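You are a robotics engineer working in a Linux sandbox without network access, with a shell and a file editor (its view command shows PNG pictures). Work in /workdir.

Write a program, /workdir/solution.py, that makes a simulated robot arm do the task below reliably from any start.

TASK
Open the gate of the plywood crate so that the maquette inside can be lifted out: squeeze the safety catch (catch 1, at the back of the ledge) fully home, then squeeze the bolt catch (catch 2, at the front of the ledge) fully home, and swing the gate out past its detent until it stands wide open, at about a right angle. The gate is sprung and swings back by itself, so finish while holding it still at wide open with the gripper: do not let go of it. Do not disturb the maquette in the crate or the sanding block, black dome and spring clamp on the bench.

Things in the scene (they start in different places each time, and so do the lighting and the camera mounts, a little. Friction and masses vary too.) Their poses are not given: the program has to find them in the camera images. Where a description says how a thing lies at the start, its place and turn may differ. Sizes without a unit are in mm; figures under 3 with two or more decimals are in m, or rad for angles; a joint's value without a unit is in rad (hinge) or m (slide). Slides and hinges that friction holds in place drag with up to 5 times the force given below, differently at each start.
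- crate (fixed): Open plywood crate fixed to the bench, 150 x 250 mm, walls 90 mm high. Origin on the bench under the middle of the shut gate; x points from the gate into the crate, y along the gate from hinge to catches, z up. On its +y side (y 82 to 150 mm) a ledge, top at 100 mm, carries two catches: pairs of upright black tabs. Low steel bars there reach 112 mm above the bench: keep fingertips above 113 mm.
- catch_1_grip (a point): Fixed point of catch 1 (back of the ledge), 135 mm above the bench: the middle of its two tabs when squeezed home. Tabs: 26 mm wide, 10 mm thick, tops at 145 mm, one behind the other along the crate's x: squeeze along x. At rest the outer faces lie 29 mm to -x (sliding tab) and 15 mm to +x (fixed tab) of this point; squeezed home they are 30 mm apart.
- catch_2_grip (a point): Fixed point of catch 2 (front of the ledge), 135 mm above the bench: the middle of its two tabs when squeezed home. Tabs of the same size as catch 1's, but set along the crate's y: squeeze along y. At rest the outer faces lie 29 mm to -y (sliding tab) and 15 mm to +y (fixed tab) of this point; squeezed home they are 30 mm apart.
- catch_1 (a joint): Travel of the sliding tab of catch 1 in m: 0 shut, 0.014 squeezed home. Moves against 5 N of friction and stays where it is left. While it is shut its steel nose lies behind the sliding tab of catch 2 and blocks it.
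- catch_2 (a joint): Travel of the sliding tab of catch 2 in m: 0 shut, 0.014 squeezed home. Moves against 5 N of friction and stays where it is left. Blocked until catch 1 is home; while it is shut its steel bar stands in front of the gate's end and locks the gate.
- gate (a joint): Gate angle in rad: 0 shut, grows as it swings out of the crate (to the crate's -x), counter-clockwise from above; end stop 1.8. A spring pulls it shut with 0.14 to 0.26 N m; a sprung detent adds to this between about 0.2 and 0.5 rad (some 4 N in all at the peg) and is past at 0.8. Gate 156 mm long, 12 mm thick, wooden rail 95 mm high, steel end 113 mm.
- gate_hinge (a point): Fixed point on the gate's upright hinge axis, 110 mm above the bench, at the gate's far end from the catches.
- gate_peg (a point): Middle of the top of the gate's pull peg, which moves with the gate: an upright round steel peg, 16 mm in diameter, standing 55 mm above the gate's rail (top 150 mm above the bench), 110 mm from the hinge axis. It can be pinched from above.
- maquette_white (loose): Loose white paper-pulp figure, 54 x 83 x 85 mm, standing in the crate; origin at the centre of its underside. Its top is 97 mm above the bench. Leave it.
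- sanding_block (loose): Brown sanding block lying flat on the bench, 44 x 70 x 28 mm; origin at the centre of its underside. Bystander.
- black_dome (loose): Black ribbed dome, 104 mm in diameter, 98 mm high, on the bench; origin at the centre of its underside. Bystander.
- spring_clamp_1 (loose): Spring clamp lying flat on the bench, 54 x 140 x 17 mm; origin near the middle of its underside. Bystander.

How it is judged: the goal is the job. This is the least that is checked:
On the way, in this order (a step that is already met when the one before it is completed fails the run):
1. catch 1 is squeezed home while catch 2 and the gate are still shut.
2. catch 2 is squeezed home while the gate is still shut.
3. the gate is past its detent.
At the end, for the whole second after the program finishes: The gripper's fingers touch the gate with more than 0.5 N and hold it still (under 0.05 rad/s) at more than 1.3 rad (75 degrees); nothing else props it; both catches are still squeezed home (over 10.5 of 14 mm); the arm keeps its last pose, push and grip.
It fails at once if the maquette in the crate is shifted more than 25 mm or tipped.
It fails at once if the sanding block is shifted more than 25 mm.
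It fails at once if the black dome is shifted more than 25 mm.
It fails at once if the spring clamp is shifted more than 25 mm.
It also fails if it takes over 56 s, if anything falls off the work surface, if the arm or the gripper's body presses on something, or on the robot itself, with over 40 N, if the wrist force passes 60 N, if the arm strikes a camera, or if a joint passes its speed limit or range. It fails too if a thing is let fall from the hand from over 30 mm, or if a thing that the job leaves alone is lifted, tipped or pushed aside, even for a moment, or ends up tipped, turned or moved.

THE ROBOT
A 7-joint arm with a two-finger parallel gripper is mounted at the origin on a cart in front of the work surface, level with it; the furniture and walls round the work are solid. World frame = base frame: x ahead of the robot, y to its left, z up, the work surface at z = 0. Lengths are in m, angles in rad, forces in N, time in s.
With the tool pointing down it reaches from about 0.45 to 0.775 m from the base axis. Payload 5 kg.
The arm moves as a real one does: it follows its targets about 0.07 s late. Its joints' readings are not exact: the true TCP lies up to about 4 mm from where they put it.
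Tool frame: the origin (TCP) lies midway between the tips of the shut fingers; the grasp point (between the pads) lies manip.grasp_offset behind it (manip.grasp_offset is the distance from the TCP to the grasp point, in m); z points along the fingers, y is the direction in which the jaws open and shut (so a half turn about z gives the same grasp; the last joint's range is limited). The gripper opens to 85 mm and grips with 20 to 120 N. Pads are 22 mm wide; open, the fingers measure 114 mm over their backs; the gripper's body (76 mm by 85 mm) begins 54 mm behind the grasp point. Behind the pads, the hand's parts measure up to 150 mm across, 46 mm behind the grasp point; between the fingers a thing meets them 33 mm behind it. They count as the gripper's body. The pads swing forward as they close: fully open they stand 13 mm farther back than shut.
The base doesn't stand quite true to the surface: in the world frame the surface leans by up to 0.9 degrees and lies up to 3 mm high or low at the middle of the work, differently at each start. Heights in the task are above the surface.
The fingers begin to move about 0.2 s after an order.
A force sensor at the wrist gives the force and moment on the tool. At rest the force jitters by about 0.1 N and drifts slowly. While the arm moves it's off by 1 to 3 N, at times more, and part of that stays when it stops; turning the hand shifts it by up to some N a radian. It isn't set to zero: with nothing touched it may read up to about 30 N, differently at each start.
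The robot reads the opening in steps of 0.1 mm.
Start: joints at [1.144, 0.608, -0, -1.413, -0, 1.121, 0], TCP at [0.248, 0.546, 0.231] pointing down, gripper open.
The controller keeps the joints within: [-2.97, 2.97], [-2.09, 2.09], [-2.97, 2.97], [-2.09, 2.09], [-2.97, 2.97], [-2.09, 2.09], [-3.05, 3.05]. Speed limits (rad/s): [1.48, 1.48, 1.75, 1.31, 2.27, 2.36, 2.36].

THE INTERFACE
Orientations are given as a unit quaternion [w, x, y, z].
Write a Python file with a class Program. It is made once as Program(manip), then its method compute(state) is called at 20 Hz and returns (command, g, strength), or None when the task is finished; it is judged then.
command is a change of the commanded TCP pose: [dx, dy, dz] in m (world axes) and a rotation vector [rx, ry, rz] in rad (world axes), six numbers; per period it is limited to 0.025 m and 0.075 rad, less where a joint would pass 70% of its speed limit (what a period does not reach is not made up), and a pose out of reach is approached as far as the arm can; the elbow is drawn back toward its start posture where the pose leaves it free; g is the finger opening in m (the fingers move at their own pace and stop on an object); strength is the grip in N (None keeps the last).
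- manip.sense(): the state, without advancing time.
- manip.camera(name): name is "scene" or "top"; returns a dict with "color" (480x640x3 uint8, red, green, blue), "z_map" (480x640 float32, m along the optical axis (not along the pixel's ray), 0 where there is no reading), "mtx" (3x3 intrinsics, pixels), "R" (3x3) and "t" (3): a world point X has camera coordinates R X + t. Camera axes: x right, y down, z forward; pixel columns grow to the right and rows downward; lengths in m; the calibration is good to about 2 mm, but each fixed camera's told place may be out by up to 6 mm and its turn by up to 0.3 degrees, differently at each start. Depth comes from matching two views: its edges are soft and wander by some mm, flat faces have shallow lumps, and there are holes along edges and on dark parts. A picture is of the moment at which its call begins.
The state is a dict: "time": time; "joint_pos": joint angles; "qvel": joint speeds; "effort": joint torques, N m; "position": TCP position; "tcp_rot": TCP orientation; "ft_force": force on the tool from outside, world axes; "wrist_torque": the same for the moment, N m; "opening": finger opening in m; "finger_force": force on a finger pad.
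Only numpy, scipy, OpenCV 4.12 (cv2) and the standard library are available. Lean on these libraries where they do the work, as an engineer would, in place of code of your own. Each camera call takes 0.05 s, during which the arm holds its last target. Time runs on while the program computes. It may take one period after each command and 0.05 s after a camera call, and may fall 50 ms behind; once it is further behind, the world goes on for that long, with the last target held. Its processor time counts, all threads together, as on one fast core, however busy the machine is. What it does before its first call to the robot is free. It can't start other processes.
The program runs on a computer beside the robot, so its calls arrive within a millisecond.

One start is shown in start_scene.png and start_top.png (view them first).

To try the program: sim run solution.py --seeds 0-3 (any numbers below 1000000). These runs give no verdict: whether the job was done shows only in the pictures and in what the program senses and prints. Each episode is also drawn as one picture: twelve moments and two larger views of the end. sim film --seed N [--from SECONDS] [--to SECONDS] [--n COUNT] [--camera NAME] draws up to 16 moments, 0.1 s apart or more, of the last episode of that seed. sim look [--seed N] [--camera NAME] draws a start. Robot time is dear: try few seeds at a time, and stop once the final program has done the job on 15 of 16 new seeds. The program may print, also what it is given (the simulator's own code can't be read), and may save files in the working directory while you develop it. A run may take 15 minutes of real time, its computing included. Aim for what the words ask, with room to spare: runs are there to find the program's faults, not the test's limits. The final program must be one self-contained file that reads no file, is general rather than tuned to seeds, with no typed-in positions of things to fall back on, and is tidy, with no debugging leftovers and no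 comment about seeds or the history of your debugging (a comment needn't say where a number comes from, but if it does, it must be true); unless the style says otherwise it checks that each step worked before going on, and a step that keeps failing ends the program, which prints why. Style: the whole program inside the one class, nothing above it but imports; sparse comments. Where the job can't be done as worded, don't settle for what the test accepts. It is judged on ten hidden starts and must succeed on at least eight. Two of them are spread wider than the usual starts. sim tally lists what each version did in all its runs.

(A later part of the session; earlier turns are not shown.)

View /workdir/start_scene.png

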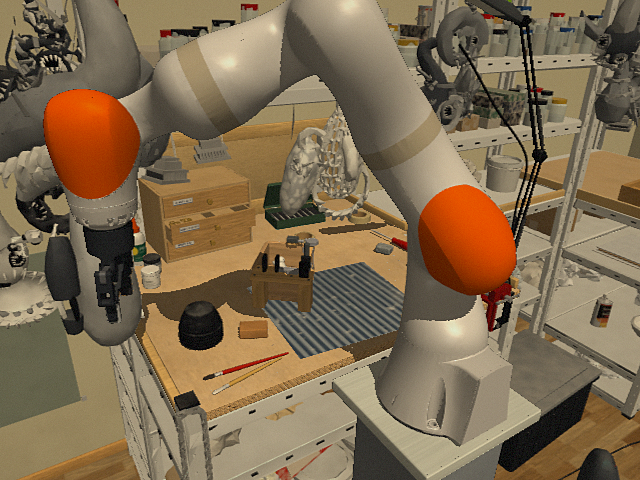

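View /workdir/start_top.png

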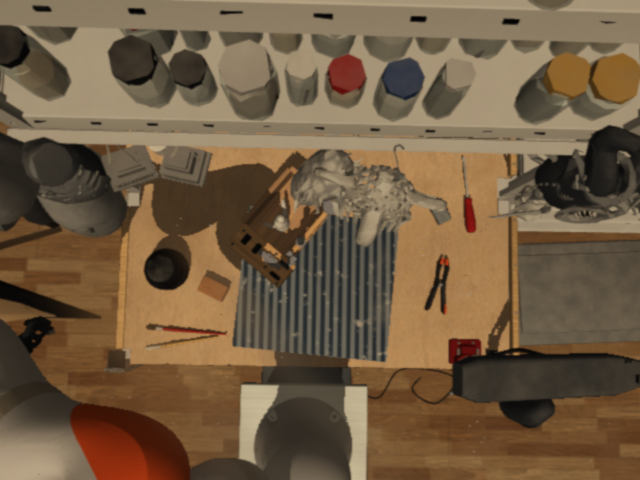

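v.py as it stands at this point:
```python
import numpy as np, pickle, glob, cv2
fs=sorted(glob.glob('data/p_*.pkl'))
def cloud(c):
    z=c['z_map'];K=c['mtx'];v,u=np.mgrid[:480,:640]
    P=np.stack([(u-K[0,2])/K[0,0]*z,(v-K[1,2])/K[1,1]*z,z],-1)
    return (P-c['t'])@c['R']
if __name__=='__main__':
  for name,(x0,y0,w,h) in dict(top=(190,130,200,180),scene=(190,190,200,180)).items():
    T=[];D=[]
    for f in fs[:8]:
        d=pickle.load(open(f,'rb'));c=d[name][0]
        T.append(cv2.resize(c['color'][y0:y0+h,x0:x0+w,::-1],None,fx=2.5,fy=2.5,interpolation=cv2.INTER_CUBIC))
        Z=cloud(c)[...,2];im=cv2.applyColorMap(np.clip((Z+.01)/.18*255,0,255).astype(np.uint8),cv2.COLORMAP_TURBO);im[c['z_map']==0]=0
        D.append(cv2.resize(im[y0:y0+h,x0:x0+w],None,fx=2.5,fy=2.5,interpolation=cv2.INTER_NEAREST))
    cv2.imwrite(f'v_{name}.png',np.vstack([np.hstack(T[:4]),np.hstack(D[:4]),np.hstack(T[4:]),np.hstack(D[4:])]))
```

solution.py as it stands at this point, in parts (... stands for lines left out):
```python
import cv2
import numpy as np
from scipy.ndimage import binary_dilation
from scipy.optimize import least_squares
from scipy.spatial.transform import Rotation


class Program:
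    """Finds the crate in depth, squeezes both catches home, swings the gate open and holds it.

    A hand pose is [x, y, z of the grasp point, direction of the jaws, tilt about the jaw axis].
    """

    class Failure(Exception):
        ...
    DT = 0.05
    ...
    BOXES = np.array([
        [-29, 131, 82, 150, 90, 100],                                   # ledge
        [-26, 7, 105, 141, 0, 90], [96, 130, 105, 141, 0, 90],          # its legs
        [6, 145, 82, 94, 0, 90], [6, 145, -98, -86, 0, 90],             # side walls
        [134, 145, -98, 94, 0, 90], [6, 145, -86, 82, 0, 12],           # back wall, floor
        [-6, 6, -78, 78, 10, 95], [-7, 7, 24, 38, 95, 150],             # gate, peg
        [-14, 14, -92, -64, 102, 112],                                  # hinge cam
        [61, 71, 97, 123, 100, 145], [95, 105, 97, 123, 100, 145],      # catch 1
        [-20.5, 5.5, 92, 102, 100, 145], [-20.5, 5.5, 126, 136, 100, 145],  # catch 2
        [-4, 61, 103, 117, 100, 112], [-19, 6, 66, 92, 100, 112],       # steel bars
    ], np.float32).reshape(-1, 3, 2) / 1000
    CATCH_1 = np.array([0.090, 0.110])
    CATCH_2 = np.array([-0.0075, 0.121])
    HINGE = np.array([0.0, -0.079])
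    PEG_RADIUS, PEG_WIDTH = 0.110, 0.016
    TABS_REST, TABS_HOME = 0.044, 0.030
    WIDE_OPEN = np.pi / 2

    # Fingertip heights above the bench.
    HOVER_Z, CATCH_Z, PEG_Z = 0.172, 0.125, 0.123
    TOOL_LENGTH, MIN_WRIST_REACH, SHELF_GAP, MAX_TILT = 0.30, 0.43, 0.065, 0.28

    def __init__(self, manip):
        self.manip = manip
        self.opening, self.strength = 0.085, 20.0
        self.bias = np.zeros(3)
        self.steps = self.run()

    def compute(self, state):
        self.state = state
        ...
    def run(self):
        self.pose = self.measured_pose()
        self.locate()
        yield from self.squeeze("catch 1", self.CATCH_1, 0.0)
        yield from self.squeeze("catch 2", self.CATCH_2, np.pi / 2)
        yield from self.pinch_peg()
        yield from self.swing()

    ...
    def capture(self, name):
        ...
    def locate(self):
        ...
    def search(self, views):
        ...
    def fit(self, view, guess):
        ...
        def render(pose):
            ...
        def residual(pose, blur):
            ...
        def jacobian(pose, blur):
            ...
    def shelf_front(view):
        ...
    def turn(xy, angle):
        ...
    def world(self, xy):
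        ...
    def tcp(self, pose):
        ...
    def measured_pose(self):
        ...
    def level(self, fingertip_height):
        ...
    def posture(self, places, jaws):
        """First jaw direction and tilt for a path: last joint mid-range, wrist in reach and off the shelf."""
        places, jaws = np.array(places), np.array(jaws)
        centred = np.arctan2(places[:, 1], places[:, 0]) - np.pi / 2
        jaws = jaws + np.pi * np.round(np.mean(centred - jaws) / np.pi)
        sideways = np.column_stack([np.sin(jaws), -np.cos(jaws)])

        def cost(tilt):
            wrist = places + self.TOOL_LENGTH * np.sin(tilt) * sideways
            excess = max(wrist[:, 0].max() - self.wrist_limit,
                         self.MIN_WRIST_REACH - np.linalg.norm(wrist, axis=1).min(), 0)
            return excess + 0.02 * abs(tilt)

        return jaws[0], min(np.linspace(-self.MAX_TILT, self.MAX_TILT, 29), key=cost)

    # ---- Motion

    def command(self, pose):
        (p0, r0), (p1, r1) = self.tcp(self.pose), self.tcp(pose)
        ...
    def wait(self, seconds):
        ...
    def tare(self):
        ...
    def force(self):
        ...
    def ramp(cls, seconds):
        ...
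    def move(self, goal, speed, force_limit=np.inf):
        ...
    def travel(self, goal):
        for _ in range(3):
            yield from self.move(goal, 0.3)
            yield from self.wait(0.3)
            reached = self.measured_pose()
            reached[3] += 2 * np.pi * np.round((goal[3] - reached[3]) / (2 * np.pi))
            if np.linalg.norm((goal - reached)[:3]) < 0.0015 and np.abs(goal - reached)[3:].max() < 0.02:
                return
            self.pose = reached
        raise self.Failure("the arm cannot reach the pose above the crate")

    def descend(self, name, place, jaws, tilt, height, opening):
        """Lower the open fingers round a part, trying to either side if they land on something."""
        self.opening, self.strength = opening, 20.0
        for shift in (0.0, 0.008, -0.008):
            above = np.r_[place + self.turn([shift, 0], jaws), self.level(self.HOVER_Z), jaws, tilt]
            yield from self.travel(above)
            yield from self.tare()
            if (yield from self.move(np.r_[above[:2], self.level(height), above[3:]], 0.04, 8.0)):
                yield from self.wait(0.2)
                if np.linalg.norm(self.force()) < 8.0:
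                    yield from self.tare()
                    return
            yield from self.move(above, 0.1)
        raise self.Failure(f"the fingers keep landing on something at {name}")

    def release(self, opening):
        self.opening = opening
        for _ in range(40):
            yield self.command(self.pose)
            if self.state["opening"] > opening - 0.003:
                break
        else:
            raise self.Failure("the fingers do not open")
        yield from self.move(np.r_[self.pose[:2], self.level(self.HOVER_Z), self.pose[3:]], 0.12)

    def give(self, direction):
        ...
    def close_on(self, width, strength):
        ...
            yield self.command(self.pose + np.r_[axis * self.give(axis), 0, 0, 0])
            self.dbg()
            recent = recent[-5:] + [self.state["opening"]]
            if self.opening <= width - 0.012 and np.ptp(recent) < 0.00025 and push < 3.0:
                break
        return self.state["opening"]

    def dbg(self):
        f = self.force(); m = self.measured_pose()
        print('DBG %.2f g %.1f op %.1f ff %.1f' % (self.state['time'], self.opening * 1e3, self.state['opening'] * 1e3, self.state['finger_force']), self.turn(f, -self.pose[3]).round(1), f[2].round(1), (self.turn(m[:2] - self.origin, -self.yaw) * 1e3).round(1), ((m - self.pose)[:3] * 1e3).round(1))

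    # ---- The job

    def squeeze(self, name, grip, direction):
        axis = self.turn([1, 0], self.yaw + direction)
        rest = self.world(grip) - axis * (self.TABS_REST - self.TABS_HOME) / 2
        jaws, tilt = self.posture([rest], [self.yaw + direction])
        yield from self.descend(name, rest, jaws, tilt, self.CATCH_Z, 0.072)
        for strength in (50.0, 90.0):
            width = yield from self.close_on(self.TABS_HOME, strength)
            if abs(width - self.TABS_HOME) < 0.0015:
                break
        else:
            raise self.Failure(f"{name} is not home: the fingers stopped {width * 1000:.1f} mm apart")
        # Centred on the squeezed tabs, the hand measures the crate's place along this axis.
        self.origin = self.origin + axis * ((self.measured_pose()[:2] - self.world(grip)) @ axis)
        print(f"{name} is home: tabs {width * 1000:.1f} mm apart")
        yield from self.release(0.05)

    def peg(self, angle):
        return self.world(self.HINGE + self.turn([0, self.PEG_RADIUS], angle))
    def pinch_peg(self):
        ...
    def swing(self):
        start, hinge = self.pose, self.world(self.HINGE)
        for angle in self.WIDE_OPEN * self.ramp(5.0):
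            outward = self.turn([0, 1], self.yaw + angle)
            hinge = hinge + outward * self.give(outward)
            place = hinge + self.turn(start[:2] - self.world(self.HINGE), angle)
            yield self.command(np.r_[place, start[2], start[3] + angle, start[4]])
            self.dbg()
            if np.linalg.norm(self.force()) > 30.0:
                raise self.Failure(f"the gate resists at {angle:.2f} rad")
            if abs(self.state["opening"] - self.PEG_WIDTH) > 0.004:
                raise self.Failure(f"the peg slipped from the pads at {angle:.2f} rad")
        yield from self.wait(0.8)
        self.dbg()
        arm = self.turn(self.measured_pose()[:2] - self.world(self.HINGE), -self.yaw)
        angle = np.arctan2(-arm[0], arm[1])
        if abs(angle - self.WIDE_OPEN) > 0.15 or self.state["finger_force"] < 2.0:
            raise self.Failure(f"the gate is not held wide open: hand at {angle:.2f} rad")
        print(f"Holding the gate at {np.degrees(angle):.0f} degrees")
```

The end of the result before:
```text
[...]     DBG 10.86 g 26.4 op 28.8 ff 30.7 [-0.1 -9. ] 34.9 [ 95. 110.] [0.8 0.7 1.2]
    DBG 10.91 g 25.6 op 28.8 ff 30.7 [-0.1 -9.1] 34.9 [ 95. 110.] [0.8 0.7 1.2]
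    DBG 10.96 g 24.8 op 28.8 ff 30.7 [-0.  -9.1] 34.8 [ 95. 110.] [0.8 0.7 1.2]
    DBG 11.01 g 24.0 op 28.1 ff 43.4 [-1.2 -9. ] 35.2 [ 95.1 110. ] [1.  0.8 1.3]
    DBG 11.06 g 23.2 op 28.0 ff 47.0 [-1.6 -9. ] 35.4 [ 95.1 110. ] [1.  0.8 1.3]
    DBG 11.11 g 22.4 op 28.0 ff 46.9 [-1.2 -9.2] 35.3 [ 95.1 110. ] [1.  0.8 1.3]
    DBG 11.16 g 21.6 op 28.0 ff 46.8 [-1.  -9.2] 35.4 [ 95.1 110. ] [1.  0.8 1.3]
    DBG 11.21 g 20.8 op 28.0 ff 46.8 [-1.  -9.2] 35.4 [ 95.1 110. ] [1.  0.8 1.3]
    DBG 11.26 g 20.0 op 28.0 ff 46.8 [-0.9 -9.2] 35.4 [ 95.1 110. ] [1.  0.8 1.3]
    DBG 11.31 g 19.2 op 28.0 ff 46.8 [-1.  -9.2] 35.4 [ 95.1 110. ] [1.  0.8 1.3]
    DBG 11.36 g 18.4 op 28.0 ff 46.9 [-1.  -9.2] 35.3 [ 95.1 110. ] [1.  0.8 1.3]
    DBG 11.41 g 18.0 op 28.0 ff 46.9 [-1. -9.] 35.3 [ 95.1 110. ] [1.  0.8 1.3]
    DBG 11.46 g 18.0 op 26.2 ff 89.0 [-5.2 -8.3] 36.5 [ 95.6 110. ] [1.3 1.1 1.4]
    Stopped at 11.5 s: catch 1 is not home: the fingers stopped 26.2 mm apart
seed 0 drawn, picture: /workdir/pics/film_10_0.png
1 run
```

```bash
cd /workdir; python3 - <<'E'
s=open('solution.py').read()
a=s.index("    def give(");b=s.index("    def dbg(")
s=s[:a]+'''    def give(self):
        """A small step that relieves the force on the hand."""
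        force = self.force()
        return np.clip(self.COMPLIANCE * (force - np.clip(force, -0.7, 0.7)), -0.0008, 0.0008)

    def gap(self):
        return self.state["opening"] + self.FINGER_FLEX * self.state["finger_force"]

    def close_on(self, width, strength):
        """Close slowly on a part of this width while the hand centres on it; returns the gap reached."""
        self.strength = strength
        settled = 0
        for _ in range(160):
            load = np.linalg.norm(self.force())
            if load < 14.0:
                self.opening = max(self.opening - 0.0006, width - 0.008)
            yield self.command(self.pose + np.r_[self.give(), 0, 0])
            self.dbg()
            shut = self.opening <= width - 0.008
            settled = settled + 1 if shut and load < 3.0 else 0
            if settled >= 5:
                break
        return self.gap()

'''+s[b:]
s=s.replace("0.30, 0.43, 0.065, 0.28\n","0.30, 0.43, 0.065, 0.28\n    COMPLIANCE = np.array([3.5e-5, 3.5e-5, 2e-5])   # m per period and N\n    FINGER_FLEX = 4.3e-5                            # m per N by which the opening reads low\n")
s=s.replace("hinge = hinge + outward * self.give(outward)","hinge = hinge + outward * (self.give()[:2] @ outward)")
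s=s.replace('abs(self.state["opening"] - self.PEG_WIDTH) > 0.004','abs(self.gap() - self.PEG_WIDTH) > 0.004')
s=s.replace("    def dbg(self):\n","    def dbg(self):\n        self.k = getattr(self, 'k', 0) + 1\n        if self.k % 3: return\n")
open('solution.py','w').write(s)
E
sim run solution.py --seeds 0 > o.txt; wc o.txt; cat o.txt
```

```text
 123 2018 9647 o.txt
seed 0: ran (37.17 s, 0.17 s of it while the program computed)
  peaks (forces smoothed over 0.04 s; joint_speed as a share of its limit): {'wrist_N': 17.52, 'joint_speed': 0.49}
  printed:
    DBG [ 0.59715118 -0.07233465  0.6981317 ] [[ 0.59905612 -0.06963201  0.71227724]
     [ 0.59097576 -0.07640937  0.71946349]] [ 0.00579092 -0.00160509] [0.90246769 0.82115039]
    DBG [ 0.59501594 -0.07302069  0.71587037] 0.5581467309052102
    DBG 6.47 g 70.2 op 72.0 ff 0.0 [-0. -0.] 0.1 [ 83. 110.] [-0. -0. -0.]
    DBG 6.62 g 68.4 op 70.9 ff 0.0 [-0.1 -0.1] 0.0 [ 83. 110.] [-0. -0. -0.]
    DBG 6.77 g 66.6 op 69.0 ff 0.0 [-0.  0.] 0.0 [ 83. 110.] [ 0. -0. -0.]
    DBG 6.92 g 64.8 op 67.2 ff 0.0 [ 0.  -0.1] 0.0 [ 83. 110.] [-0. -0. -0.]
    DBG 7.07 g 63.0 op 65.4 ff 0.0 [-0. -0.] 0.0 [ 83. 110.] [-0. -0. -0.]
    DBG 7.22 g 61.2 op 63.6 ff 0.0 [-0.  -0.1] 0.0 [ 83. 110.] [-0. -0. -0.]
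    DBG 7.37 g 59.4 op 61.9 ff 0.0 [-0.1 -0.1] -0.0 [ 83. 110.] [-0. -0. -0.]
    DBG 7.52 g 57.6 op 60.0 ff 0.0 [-0.1  0. ] -0.0 [ 83. 110.] [-0. -0. -0.]
    DBG 7.67 g 55.8 op 58.2 ff 0.0 [-0.1 -0. ] -0.1 [ 83. 110.] [-0. -0. -0.]
    DBG 7.82 g 54.0 op 56.4 ff 0.0 [-0.1 -0.1] -0.0 [ 83. 110.] [-0. -0. -0.]
    DBG 7.97 g 52.2 op 54.6 ff 0.0 [-0.1 -0. ] -0.1 [ 83. 110.] [ 0. -0.  0.]
    DBG 8.12 g 50.4 op 52.9 ff 1.2 [-2.8 -0.6] 1.2 [ 83.3 110. ] [0.2 0.2 0.1]
    DBG 8.27 g 48.6 op 51.1 ff 3.2 [-6.7 -1. ] 3.4 [ 84.  110.1] [0.5 0.4 0.3]
    DBG 8.42 g 46.8 op 49.4 ff 4.2 [-8.4 -0.8] 4.7 [ 84.8 110.1] [0.6 0.5 0.4]
    DBG 8.57 g 45.0 op 47.5 ff 4.6 [-9.5 -0.4] 5.0 [ 85.7 110.1] [0.7 0.5 0.4]
    DBG 8.72 g 43.2 op 45.8 ff 4.6 [-9.4 -0.5] 5.8 [ 86.6 110.2] [0.7 0.5 0.4]
    DBG 8.87 g 41.4 op 43.9 ff 4.7 [-9.5 -0.4] 5.0 [ 87.5 110.2] [0.7 0.5 0.4]
    DBG 9.02 g 39.6 op 42.2 ff 13.0 [-7.1 -0.4] 6.2 [ 88.3 110.2] [0.6 0.4 0.4]
    DBG 9.17 g 37.8 op 40.5 ff 16.6 [-9.2  0.3] 3.5 [ 89.  110.2] [0.7 0.5 0.4]
    DBG 9.32 g 36.0 op 38.8 ff 16.8 [-9.5 -0.4] 4.7 [ 89.9 110.3] [0.7 0.5 0.4]
    DBG 9.47 g 34.2 op 37.0 ff 16.8 [-9.5 -0.2] 4.3 [ 90.8 110.3] [0.7 0.5 0.4]
    DBG 9.62 g 32.4 op 35.1 ff 16.8 [-9.8 -0.1] 4.2 [ 91.7 110.3] [0.7 0.5 0.4]
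    DBG 9.77 g 30.6 op 33.4 ff 16.9 [-9.6 -0.3] 3.8 [ 92.6 110.3] [0.7 0.5 0.4]
    DBG 9.92 g 28.8 op 31.6 ff 16.9 [-9.7 -0.3] 3.7 [ 93.5 110.3] [0.7 0.5 0.4]
    DBG 10.07 g 27.0 op 29.8 ff 16.9 [-9.8 -0.2] 3.3 [ 94.4 110.4] [0.7 0.5 0.4]
    DBG 10.22 g 25.2 op 28.4 ff 38.4 [-5.1 -0.6] 5.6 [ 95.  110.3] [0.5 0.3 0.3]
    DBG 10.37 g 23.4 op 27.9 ff 49.0 [-3.   0.6] 2.1 [ 95.2 110.3] [0.4 0.2 0.2]
    DBG 10.52 g 22.0 op 27.9 ff 49.1 [-1.6  0.1] 1.6 [ 95.2 110.3] [0.3 0.2 0.2]
    DBG 10.67 g 22.0 op 27.9 ff 49.1 [-1.3  0.1] 0.9 [ 95.2 110.3] [0.3 0.2 0.1]
    catch 1 is home: tabs 30.0 mm apart
    DBG 16.77 g 70.8 op 72.0 ff 0.0 [ 0.  -0.1] -0.0 [ -7.5 114. ] [-0. -0. -0.]
    DBG 16.92 g 69.0 op 71.4 ff 0.0 [ 0. -0.] -0.0 [ -7.5 114. ] [-0.  0. -0.]
    DBG 17.07 g 67.2 op 69.6 ff 0.0 [ 0.1 -0. ] -0.1 [ -7.5 114. ] [-0.  0. -0.]
    DBG 17.22 g 65.4 op 67.9 ff 0.0 [ 0.1 -0. ] -0.1 [ -7.5 114. ] [-0. -0. -0.]
    DBG 17.37 g 63.6 op 66.0 ff 0.0 [ 0. -0.] -0.1 [ -7.5 114. ] [-0. -0. -0.]
    DBG 17.52 g 61.8 op 64.2 ff 0.0 [ 0. -0.] -0.1 [ -7.5 114. ] [-0.  0. -0.]
    DBG 17.67 g 60.0 op 62.4 ff 0.0 [ 0.  -0.1] 0.0 [ -7.5 114. ] [-0.  0.  0.]
    DBG 17.82 g 58.2 op 60.6 ff 0.0 [ 0.  -0.1] -0.1 [ -7.5 114. ] [-0. -0.  0.]
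    DBG 17.97 g 56.4 op 58.9 ff 0.0 [ 0.  -0.1] -0.1 [ -7.5 114. ] [-0. -0. -0.]
    DBG 18.12 g 54.6 op 57.0 ff 0.0 [0. 0.] -0.1 [ -7.5 114. ] [-0. -0. -0.]
    DBG 18.27 g 52.8 op 55.2 ff 0.0 [-0. -0.] -0.2 [ -7.5 114. ] [-0.  0. -0.]
    DBG 18.42 g 51.0 op 53.4 ff 0.0 [ 0. -0.] -0.1 [ -7.5 114. ] [-0.  0.  0.]
    DBG 18.57 g 49.2 op 51.6 ff 0.0 [-0. -0.] 0.0 [ -7.5 114. ] [-0.  0. -0.]
    DBG 18.72 g 47.4 op 49.9 ff 2.5 [-5.1 -0.4] 5.0 [ -7.5 114.3] [-0.2  0.2  0. ]
    DBG 18.87 g 45.6 op 48.1 ff 4.6 [-9.5 -0.3] 7.2 [ -7.5 115.1] [-0.2  0.3 -0.1]
    DBG 19.02 g 43.8 op 46.4 ff 4.6 [-9.   0.2] 4.9 [ -7.5 116. ] [-0.2  0.4 -0.1]
    DBG 19.17 g 42.0 op 44.5 ff 4.8 [-9.5  0.2] 5.7 [ -7.5 116.9] [-0.3  0.4 -0.1]
    DBG 19.32 g 40.2 op 43.0 ff 15.6 [-7.3  0.1] 3.5 [ -7.5 117.6] [-0.2  0.3 -0.1]
    DBG 19.47 g 38.4 op 41.1 ff 16.7 [-9.6 -0.3] 6.1 [ -7.4 118.4] [-0.3  0.4 -0.1]
    DBG 19.62 g 36.6 op 39.4 ff 16.7 [-9.4  0.7] 4.1 [ -7.4 119.3] [-0.3  0.4 -0.1]
    DBG 19.77 g 34.8 op 37.6 ff 16.7 [-9.4 -0.1] 4.8 [ -7.4 120.2] [-0.3  0.4 -0.1]
    DBG 19.92 g 33.0 op 35.8 ff 16.7 [-9.4  0.1] 3.8 [ -7.4 121.1] [-0.3  0.4 -0.1]
    DBG 20.07 g 31.2 op 34.0 ff 16.8 [-9.6  0.3] 3.8 [ -7.4 122. ] [-0.3  0.4 -0.1]
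    DBG 20.22 g 29.4 op 32.1 ff 16.8 [-9.6 -0.1] 3.6 [ -7.4 122.9] [-0.3  0.4 -0.1]
    DBG 20.37 g 27.6 op 30.4 ff 16.8 [-9.4 -0.2] 3.4 [ -7.4 123.8] [-0.3  0.4 -0.1]
    DBG 20.52 g 25.8 op 28.9 ff 33.3 [-5.1  0.3] 0.5 [ -7.4 124.5] [-0.2  0.2 -0.1]
    DBG 20.67 g 24.0 op 28.2 ff 49.1 [-1.9  0.3] 0.6 [ -7.4 124.7] [-0.2  0.1 -0.1]
    DBG 20.82 g 22.2 op 28.2 ff 49.1 [-0.9  0. ] 0.0 [ -7.4 124.7] [-0.2  0.1 -0.1]
    DBG 20.97 g 22.0 op 28.2 ff 49.1 [-0.9 -0. ] 0.1 [ -7.4 124.7] [-0.2  0.1 -0.1]
    catch 2 is home: tabs 30.4 mm apart
    DBG 27.17 g 39.4 op 40.0 ff 0.0 [ 0. -0.] 0.0 [-0. 31.] [-0. -0.  0.]
    DBG 27.32 g 37.6 op 40.0 ff 0.0 [-0.  -0.1] 0.0 [-0. 31.] [-0. -0. -0.]
    DBG 27.47 g 35.8 op 38.2 ff 0.0 [-0. -0.] 0.0 [-0. 31.] [-0. -0. -0.]
    DBG 27.62 g 34.0 op 36.4 ff 0.0 [-0.  -0.1] -0.0 [-0. 31.] [-0. -0. -0.]
    DBG 27.77 g 32.2 op 34.6 ff 0.0 [-0.1 -0. ] 0.0 [-0. 31.] [-0. -0. -0.]
    DBG 27.92 g 30.4 op 32.9 ff 0.0 [0. 0.] 0.1 [-0. 31.] [-0. -0.  0.]
    DBG 28.07 g 28.6 op 31.0 ff 0.0 [0. 0.] 0.1 [-0. 31.] [-0. -0. -0.]
    DBG 28.22 g 26.8 op 29.2 ff 0.0 [-0.  -0.1] 0.0 [-0. 31.] [-0. -0. -0.]
    DBG 28.37 g 25.0 op 27.4 ff 0.0 [ 0.  -0.1] 0.0 [-0. 31.] [-0. -0. -0.]
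    DBG 28.52 g 23.2 op 25.6 ff 0.0 [0. 0.] 0.0 [-0. 31.] [-0. -0. -0.]
    DBG 28.67 g 21.4 op 23.9 ff 0.0 [-0.1  0. ] -0.1 [-0. 31.] [-0. -0. -0.]
    DBG 28.82 g 19.6 op 22.0 ff 0.0 [-0.  0.] -0.0 [-0. 31.] [-0. -0. -0.]
    DBG 28.97 g 17.8 op 20.2 ff 0.0 [-0.1  0. ] 0.0 [-0. 31.] [-0. -0. -0.]
    DBG 29.12 g 16.0 op 18.4 ff 0.0 [-0.1  0. ] 0.0 [-0. 31.] [-0. -0. -0.]
    DBG 29.27 g 14.2 op 16.6 ff 0.6 [-1.2 -0.1] 0.1 [ 0.1 31. ] [0. 0. 0.]
    DBG 29.42 g 12.4 op 15.2 ff 22.2 [-1.3 -0.7] 1.7 [ 0.2 31. ] [0.1 0.1 0.1]
    DBG 29.57 g 10.6 op 15.1 ff 29.3 [-1.2 -0.1] 0.7 [ 0.2 31. ] [0.1 0.1 0. ]
    DBG 29.72 g 8.8 op 15.1 ff 29.2 [-1.2  0.1] 0.4 [ 0.2 31. ] [0.1 0.  0.1]
    DBG 29.87 g 8.0 op 15.1 ff 29.2 [-1.2 -0. ] 0.5 [ 0.2 31. ] [0.1 0.  0.1]
    DBG 30.02 g 8.0 op 15.1 ff 29.2 [-1.2 -0. ] 0.5 [ 0.3 31. ] [0.1 0.  0.1]
    DBG 30.17 g 8.0 op 15.1 ff 29.2 [-1.4  0.2] 0.7 [ 0.1 31. ] [0.3 0.2 0.1]
    DBG 30.32 g 8.0 op 15.1 ff 29.2 [-1.4  0. ] 0.6 [-0.7 31. ] [0.5 0.4 0.1]
    DBG 30.47 g 8.0 op 15.1 ff 29.2 [-1.4  0.2] 0.2 [-2.2 31. ] [0.7 0.7 0. ]
    DBG 30.62 g 8.0 op 15.1 ff 29.2 [-1.  -0.1] -0.2 [-4.5 30.9] [1.  0.9 0. ]
    DBG 30.77 g 8.0 op 15.1 ff 29.2 [-1.5 -0.8] -0.5 [-7.5 30.7] [1.1 1.1 0. ]
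    DBG 30.92 g 8.0 op 15.1 ff 29.2 [-1.3  0.8] -2.0 [-11.2  30.5] [ 1.3  1.4 -0. ]
    DBG 31.07 g 8.0 op 15.1 ff 29.2 [-1.1  0.2] -2.4 [-15.5  29.9] [ 1.4  1.6 -0. ]
    DBG 31.22 g 8.0 op 15.1 ff 29.2 [-2.  1.] -3.1 [-20.3  29.1] [ 1.4  1.9 -0.1]
    DBG 31.37 g 8.0 op 15.1 ff 29.2 [-1.9  0.4] -4.1 [-25.7  27.9] [ 1.5  2.2 -0.1]
    DBG 31.52 g 8.0 op 15.0 ff 29.3 [-4.   0.4] -4.2 [-31.4  26.3] [ 1.6  2.5 -0.1]
    DBG 31.67 g 8.0 op 15.0 ff 29.3 [-4.7  1.2] -5.8 [-37.6  24.3] [ 1.4  2.8 -0.1]
    DBG 31.82 g 8.0 op 15.0 ff 29.3 [-4.4  1.2] -6.6 [-44.   21.7] [ 1.3  3.  -0.2]
    DBG 31.97 g 8.0 op 15.0 ff 29.3 [-3.   0.2] -7.5 [-50.6  18.6] [ 1.1  3.2 -0.2]
    DBG 32.12 g 8.0 op 15.0 ff 29.3 [-2.3  0.7] -8.4 [-57.3  14.9] [ 0.8  3.3 -0.2]
    DBG 32.27 g 8.0 op 15.0 ff 29.3 [-1.   1.3] -10.5 [-63.9  10.6] [ 0.5  3.4 -0.3]
    DBG 32.42 g 8.0 op 15.0 ff 29.3 [-0.3 -0.6] -9.4 [-70.3   5.7] [ 0.2  3.5 -0.3]
    DBG 32.57 g 8.0 op 15.0 ff 29.3 [-0.8  0.5] -10.7 [-76.3   0.4] [-0.1  3.5 -0.4]
    DBG 32.72 g 8.0 op 15.0 ff 29.4 [-1.7  1.5] -10.8 [-81.8  -5.4] [-0.3  3.6 -0.4]
    DBG 32.87 g 8.0 op 15.0 ff 29.4 [-0.8  0.2] -12.6 [-87.  -11.5] [-0.6  3.6 -0.4]
    DBG 33.02 g 8.0 op 15.0 ff 29.4 [-1.3 -1. ] -12.7 [-91.7 -17.8] [-1.   3.5 -0.5]
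    DBG 33.17 g 8.0 op 15.0 ff 29.4 [-2.  0.] -12.4 [-95.8 -24.3] [-1.2  3.3 -0.5]
    DBG 33.32 g 8.0 op 15.0 ff 29.4 [-1.8 -1.7] -12.6 [-99.3 -30.9] [-1.5  3.1 -0.5]
    DBG 33.47 g 8.0 op 15.0 ff 29.4 [-2.2 -1.7] -13.3 [-102.3  -37.3] [-1.6  2.9 -0.6]
    DBG 33.62 g 8.0 op 15.0 ff 29.4 [-2.   0.3] -15.2 [-104.8  -43.6] [-1.7  2.7 -0.6]
    DBG 33.77 g 8.0 op 15.0 ff 29.4 [-0.7 -0.6] -14.9 [-106.7  -49.6] [-1.8  2.4 -0.6]
    DBG 33.92 g 8.0 op 15.0 ff 29.4 [-1.2 -1.2] -14.1 [-108.1  -55.2] [-1.8  2.1 -0.6]
    DBG 34.07 g 8.0 op 15.0 ff 29.4 [-1.3 -1.2] -15.7 [-109.2  -60.4] [-1.7  1.9 -0.6]
    DBG 34.22 g 8.0 op 15.0 ff 29.4 [-1.6 -1.4] -16.4 [-110.  -65.] [-1.6  1.6 -0.6]
    DBG 34.37 g 8.0 op 15.0 ff 29.4 [-1.1 -0.8] -15.9 [-110.5  -69. ] [-1.5  1.3 -0.7]
    DBG 34.52 g 8.0 op 15.0 ff 29.4 [-1.6 -0.4] -15.9 [-110.9  -72.3] [-1.4  1.1 -0.7]
    DBG 34.67 g 8.0 op 15.0 ff 29.4 [-1.6  0.3] -16.5 [-111.   -74.9] [-1.2  0.9 -0.7]
    DBG 34.82 g 8.0 op 15.0 ff 29.4 [-1.6  0. ] -16.8 [-111.1  -76.9] [-1.   0.6 -0.7]
    DBG 34.97 g 8.0 op 15.0 ff 29.5 [-1.1 -0.8] -17.2 [-111.1  -78.1] [-0.8  0.3 -0.7]
    DBG 35.87 g 8.0 op 15.0 ff 29.4 [-1.4  0.1] -17.5 [-111.1  -78.5] [-0.6  0.1 -0.7]
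    Holding the gate at 90 degrees
seed 0 drawn, picture: /workdir/pics/film_11_0.png
1 run
```

View /workdir/pics/film_11_0.png

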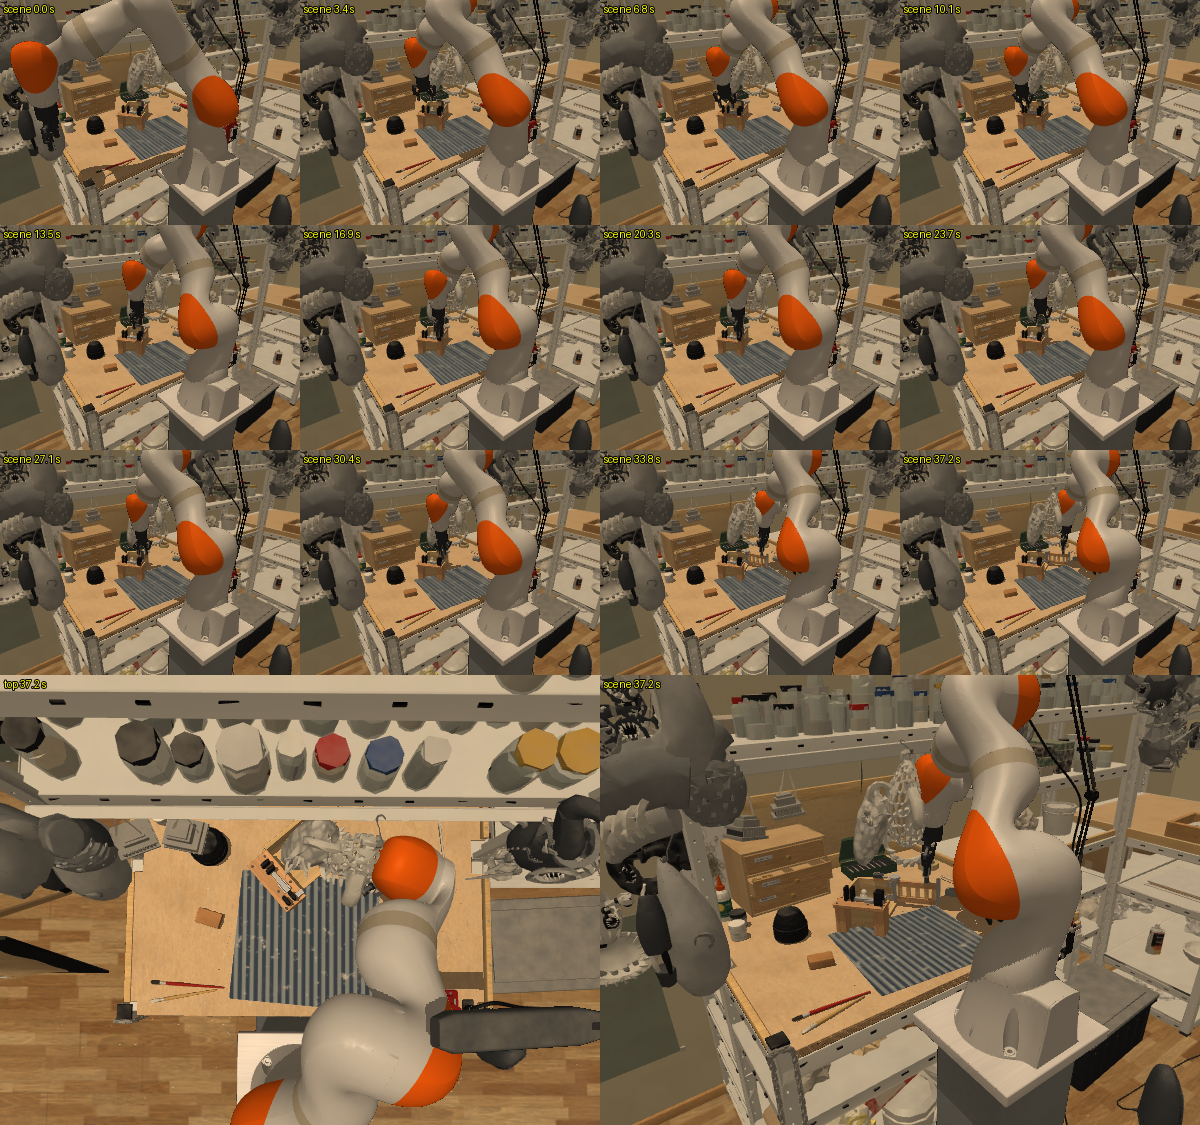

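```bash
cd /workdir; cat > cl.py <<'E'
from v import *
from solution import Program
from scipy.spatial import cKDTree
d=pickle.load(open(fs[1],'rb'))
P=np.concatenate([cloud(c)[c['z_map']>0] for n in ('top','scene') for c in d[n][:1]])
L=P[(P[:,0]>0.1)&(P[:,0]<.42)&(P[:,1]<-.1)&(P[:,1]>-.6)&(P[:,2]>.6)]
print(np.percentile(L,[.5,5,50,95,99.5],axis=0))
for y in np.arange(-.16,-.45,-.04):
    Q=L[abs(L[:,1]-y)<.02]
    if len(Q)>5:print(round(y,2),np.percentile(Q[:,0],[2,98]).round(3),np.percentile(Q[:,2],[1,50,99]).round(3))
T=cKDTree(L);T=cKDTree(L[T.query(L,8)[0][:,-1]<.006])
class M: grasp_offset=.0187
p=Program(M());p.wrist_limit=.555
for o,yaw in [((.55,-.12),35),((.52,-.12),35),((.5,-.16),25),((.56,-.16),25),((.64,-.16),25),((.5,-.1),50),((.64,0),75),((.5,.1),75),((.64,.1),25)]:
    p.origin=np.array(o);p.yaw=np.radians(yaw);a=np.linspace(0,1.57,7);j,t=p.posture([p.peg(x) for x in a],p.yaw+a);best=9;wx=0;rm=9
    for x in a:
        w=p.peg(x)+.281*np.sin(t)*np.array([np.sin(j+x),-np.cos(j+x)]);wz=.142+.281*np.cos(t)-.36;r=np.hypot(*w);D=np.hypot(r,wz)
        e=np.arctan2(wz,r)+np.arccos((.42**2+D*D-.16)/(2*.42*D));E=np.r_[w/r*.42*np.cos(e),.36+.42*np.sin(e)];W=np.r_[w,wz+.36]
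        best=min(best,T.query(E+np.linspace(0,1,20)[:,None]*(W-E))[0].min());wx=max(wx,w[0]);rm=min(rm,D)
    g=p.world(p.CATCH_1);j1,t1=p.posture([g],[p.yaw]);g2=p.world(p.CATCH_2);j2,t2=p.posture([g2],[p.yaw+1.57])
    print(o,yaw,'lamp',round(best,3),'tilt',round(t,2),'wx',round(wx,3),'c1 wx',round(g[0]+.281*np.sin(t1)*np.sin(j1),3),'c2 r',np.linalg.norm(g2+.281*np.sin(t2)*np.array([np.sin(j2),-np.cos(j2)])).round(3))
E
python3 cl.py
```

```text
[[ 0.26473357 -0.52774473  0.61127492]
 [ 0.2747129  -0.38252873  0.74807116]
 [ 0.29637266 -0.27370232  0.78485738]
 [ 0.31621757 -0.18369177  0.81140136]
 [ 0.33568463 -0.17644183  0.81348199]]
-0.16 [0.279 0.311] [0.784 0.804 0.813]
-0.2 [0.273 0.317] [0.764 0.809 0.814]
-0.24 [0.27  0.319] [0.748 0.797 0.805]
-0.28 [0.272 0.316] [0.631 0.784 0.792]
-0.32 [0.269 0.317] [0.617 0.772 0.779]
-0.36 [0.273 0.317] [0.623 0.759 0.767]
-0.4 [0.267 0.366] [0.607 0.75  0.754]
(0.55, -0.12) 35 lamp 0.126 tilt 0.0 wx 0.532 c1 wx 0.554 c2 r 0.475
(0.52, -0.12) 35 lamp 0.125 tilt 0.0 wx 0.502 c1 wx 0.531 c2 r 0.445
(0.5, -0.16) 25 lamp 0.12 tilt 0.0 wx 0.487 c1 wx 0.535 c2 r 0.445
(0.56, -0.16) 25 lamp 0.123 tilt 0.0 wx 0.547 c1 wx 0.562 c2 r 0.505
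(0.64, -0.16) 25 lamp 0.114 tilt 0.28 wx 0.594 c1 wx 0.642 c2 r 0.56
(0.5, -0.1) 50 lamp 0.127 tilt 0.0 wx 0.49 c1 wx 0.474 c2 r 0.431
(0.64, 0) 75 lamp 0.163 tilt 0.28 wx 0.668 c1 wx 0.552 c2 r 0.522
(0.5, 0.1) 75 lamp 0.192 tilt 0.0 wx 0.548 c1 wx 0.417 c2 r 0.43
(0.64, 0.1) 25 lamp 0.179 tilt 0.28 wx 0.594 c1 wx 0.642 c2 r 0.59
```

```bash
cd /workdir; python3 - <<'E'
import re
s=open('solution.py').read()
a=s.index("    def dbg(");b=s.index("    # ---- The job")
s=s[:a]+s[b:]
s=''.join(l for l in s.splitlines(True) if 'DBG' not in l and 'self.dbg()' not in l)
s=s.replace("0.065, 0.28","0.065, 0.42").replace("self.MAX_TILT, 29)","self.MAX_TILT, 43)")
s=s.replace("        self.locate()\n","        self.locate()\n        yield from self.tare()\n")
s=s.replace("""            yield from self.move(goal, 0.3)
""","""            if not (yield from self.move(goal, 0.3, 25.0)):
                raise self.Failure("the hand met something on its way")
""")
s=s.replace("""            if (yield from self.move(np.r_[above[:2], self.level(height), above[3:]], 0.04, 8.0)):
""","""            if (yield from self.move(np.r_[above[:2], self.level(height), above[3:]], 0.05, 8.0)):
""")
a=s.index("        yield from self.descend(name, rest");b=s.index("    def peg(")
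s=s[:a]+'''        for strength in (50.0, 90.0):
            yield from self.descend(name, rest, jaws, tilt, self.CATCH_Z, 0.072)
            width = yield from self.close_on(self.TABS_HOME, strength)
            centre = self.measured_pose()[:2]
            yield from self.release(max(width, self.TABS_HOME) + 0.02)
            if abs(width - self.TABS_HOME) < 0.0015:
                # Centred on the squeezed tabs, the hand has measured the crate's place along this axis.
                self.origin = self.origin + axis * ((centre - self.world(grip)) @ axis)
                print(f"{name} is home: tabs {width * 1000:.1f} mm apart")
                return
        raise self.Failure(f"{name} is not home: the fingers stopped {width * 1000:.1f} mm apart")

'''+s[b:]
s=s.replace("""        self.opening = opening
        for _ in range(40):
            yield self.command(self.pose)
            if self.state["opening"] > opening - 0.003:""","""        self.opening = min(opening, 0.08)
        for _ in range(40):
            yield self.command(self.pose)
            if self.state["opening"] > self.opening - 0.003:""")
a=s.index("        start, hinge = self.pose");b=s.index("            if np.linalg.norm(self.force()) > 30.0")
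s=s[:a]+'''        start, hinge = self.pose, np.r_[self.world(self.HINGE), self.pose[2]]
        lever = start[:2] - hinge[:2]
        for angle in self.WIDE_OPEN * self.ramp(5.0):
            # Yield along the gate and upright, but drive it round.
            along = np.r_[self.turn([1, 0], self.yaw + angle), 0]
            hinge = hinge + self.give() - along * (self.give() @ along)
            yield self.command(np.r_[hinge[:2] + self.turn(lever, angle), hinge[2], start[3] + angle, start[4]])
'''.replace("along = np","tangent = np").replace("along * (self.give() @ along)","tangent * (self.give() @ tangent)")+s[b:]
open('solution.py','w').write(s)
E
cat > mk.py <<'E'
import sys
s=open('solution.py').read().replace('class Program:','class Base:')
s+='''

class Program(Base):
    SHELF_GAP = %s
    def posture(self,*a):
        r=super().posture(*a);print('posture',np.round(r,2),'crate',self.origin.round(4),round(np.degrees(self.yaw),1));return r
    def run(self):
        yield from super().run()
        import time
        print('end force',self.force().round(1),'ff',self.state['finger_force'],'gap',self.gap(),'q',self.state['joint_pos'].round(2))
        c=self.manip.camera('top');X,Y=np.meshgrid(np.arange(-.2,.2,.0008),np.arange(.2,-.2,-.0008))
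        W=np.dstack([*(self.turn([X,Y],self.yaw)+self.origin[:,None,None]),X*0+.13])@c['R'].T+c['t'];U=W@c['mtx'].T
        a=cv2.remap(c['color'],(U[...,0]/U[...,2]).astype('f'),(U[...,1]/U[...,2]).astype('f'),cv2.INTER_CUBIC)[:500,:500]
        b=cv2.resize(self.manip.camera('scene')['color'][170:350,230:410],(500,500),interpolation=cv2.INTER_CUBIC)
        cv2.imwrite('data/end_%%.3f.png'%%time.time(),np.vstack([a,b])[...,::-1])
'''%sys.argv[1]
open('dev.py','w').write(s)
E
python3 mk.py 0.065; sim run dev.py --seeds 1-3; python3 mk.py 0.16; sim run dev.py --seeds 4-5
python3 -c "
import cv2,glob,numpy as np
cv2.imwrite('a.png',np.hstack([cv2.imread(f) for f in sorted(glob.glob('data/end_*'))]))"
```

View /workdir/a.png

```text
seed 1: ran (36.11 s, 0.41 s of it while the program computed)
  peaks (forces smoothed over 0.04 s; joint_speed as a share of its limit): {'wrist_N': 17.39, 'joint_speed': 0.47}
  printed:
    posture [-1.97  0.  ] crate [ 0.5493 -0.0075] 67.0
    catch 1 is home: tabs 29.9 mm apart
    posture [-0.4  0. ] crate [ 0.5487 -0.0088] 67.0
    catch 2 is home: tabs 30.2 mm apart
    posture [-1.97  0.2 ] crate [ 0.5501 -0.0094] 67.0
    Holding the gate at 89 degrees
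    end force [ 0.2 -0.9 -1. ] ff 29.452468156814575 gap 0.016391456130743026 q [-0.52  0.75  0.27 -1.53  0.02  0.86 -1.5 ]
seed 2: ran (38.13 s, 1.28 s of it while the program computed)
  peaks (forces smoothed over 0.04 s; joint_speed as a share of its limit): {'wrist_N': 15.39, 'joint_speed': 0.49}
  printed:
    posture [-2.31  0.14] crate [ 0.6122 -0.0735] 47.7
    catch 1 is home: tabs 30.0 mm apart
    posture [-0.74  0.  ] crate [ 0.6117 -0.074 ] 47.7
    catch 2 is home: tabs 30.2 mm apart
    posture [-2.31  0.2 ] crate [ 0.6124 -0.0746] 47.7
    Holding the gate at 91 degrees
    end force [ 0.8  0.6 -0.8] ff 29.26289051771164 gap 0.0162583042922616 q [-0.59  0.8   0.26 -1.44  0.01  0.86 -1.25]
seed 3: ran (36.08 s, 0.33 s of it while the program computed)
  peaks (forces smoothed over 0.04 s; joint_speed as a share of its limit): {'wrist_N': 16.01, 'joint_speed': 0.48}
  printed:
    posture [-2.08  0.  ] crate [ 0.5703 -0.004 ] 61.1
    catch 1 is home: tabs 29.7 mm apart
    posture [-0.5  0. ] crate [ 0.5718 -0.0012] 61.1
    catch 2 is home: tabs 30.1 mm apart
    posture [-2.08  0.3 ] crate [ 0.5725 -0.0015] 61.1
    Holding the gate at 90 degrees
    end force [-0.5  0.2  0.6] ff 30.304622054100037 gap 0.016303098748326302 q [-0.62  0.77  0.38 -1.54  0.05  0.82 -1.45]
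seed 1 drawn, picture: /workdir/pics/film_14_1.png
seed 2 drawn, picture: /workdir/pics/film_14_2.png
seed 3 drawn, picture: /workdir/pics/film_14_3.png
3 run
seed 4: ran (35.87 s, 0.27 s of it while the program computed)
  peaks (forces smoothed over 0.04 s; joint_speed as a share of its limit): {'wrist_N': 17.6, 'joint_speed': 0.51}
  printed:
    posture [-2.18  0.12] crate [0.5305 0.0571] 55.3
    catch 1 is home: tabs 30.1 mm apart
    posture [-0.61  0.  ] crate [0.5323 0.0597] 55.3
    catch 2 is home: tabs 30.2 mm apart
    posture [-2.18  0.3 ] crate [0.5336 0.0588] 55.3
    Holding the gate at 90 degrees
    end force [ 0.  -0.4 -0.8] ff 30.344379544258118 gap 0.016304808320403097 q [-0.64  0.65  0.46 -1.79  0.01  0.65 -1.25]
seed 5: stopped at 33.83 s: the arm or the gripper's body pressed on something with over 40 N (arm wrist2 on hung_post_d_c0) (33.83 s, 0.25 s of it while the program computed)
  peaks (forces smoothed over 0.04 s; joint_speed as a share of its limit): {'wrist_N': 17.46, 'joint_speed': 0.69}
  printed:
    posture [-2.26  0.42] crate [ 0.5876 -0.0596] 50.5
    catch 1 is home: tabs 29.9 mm apart
    posture [-0.69  0.2 ] crate [ 0.5883 -0.0587] 50.5
    catch 2 is home: tabs 30.4 mm apart
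    posture [-2.26  0.42] crate [ 0.5869 -0.0575] 50.5
seed 4 drawn, picture: /workdir/pics/film_16_4.png
seed 5 drawn, picture: /workdir/pics/film_16_5.png
2 run
```

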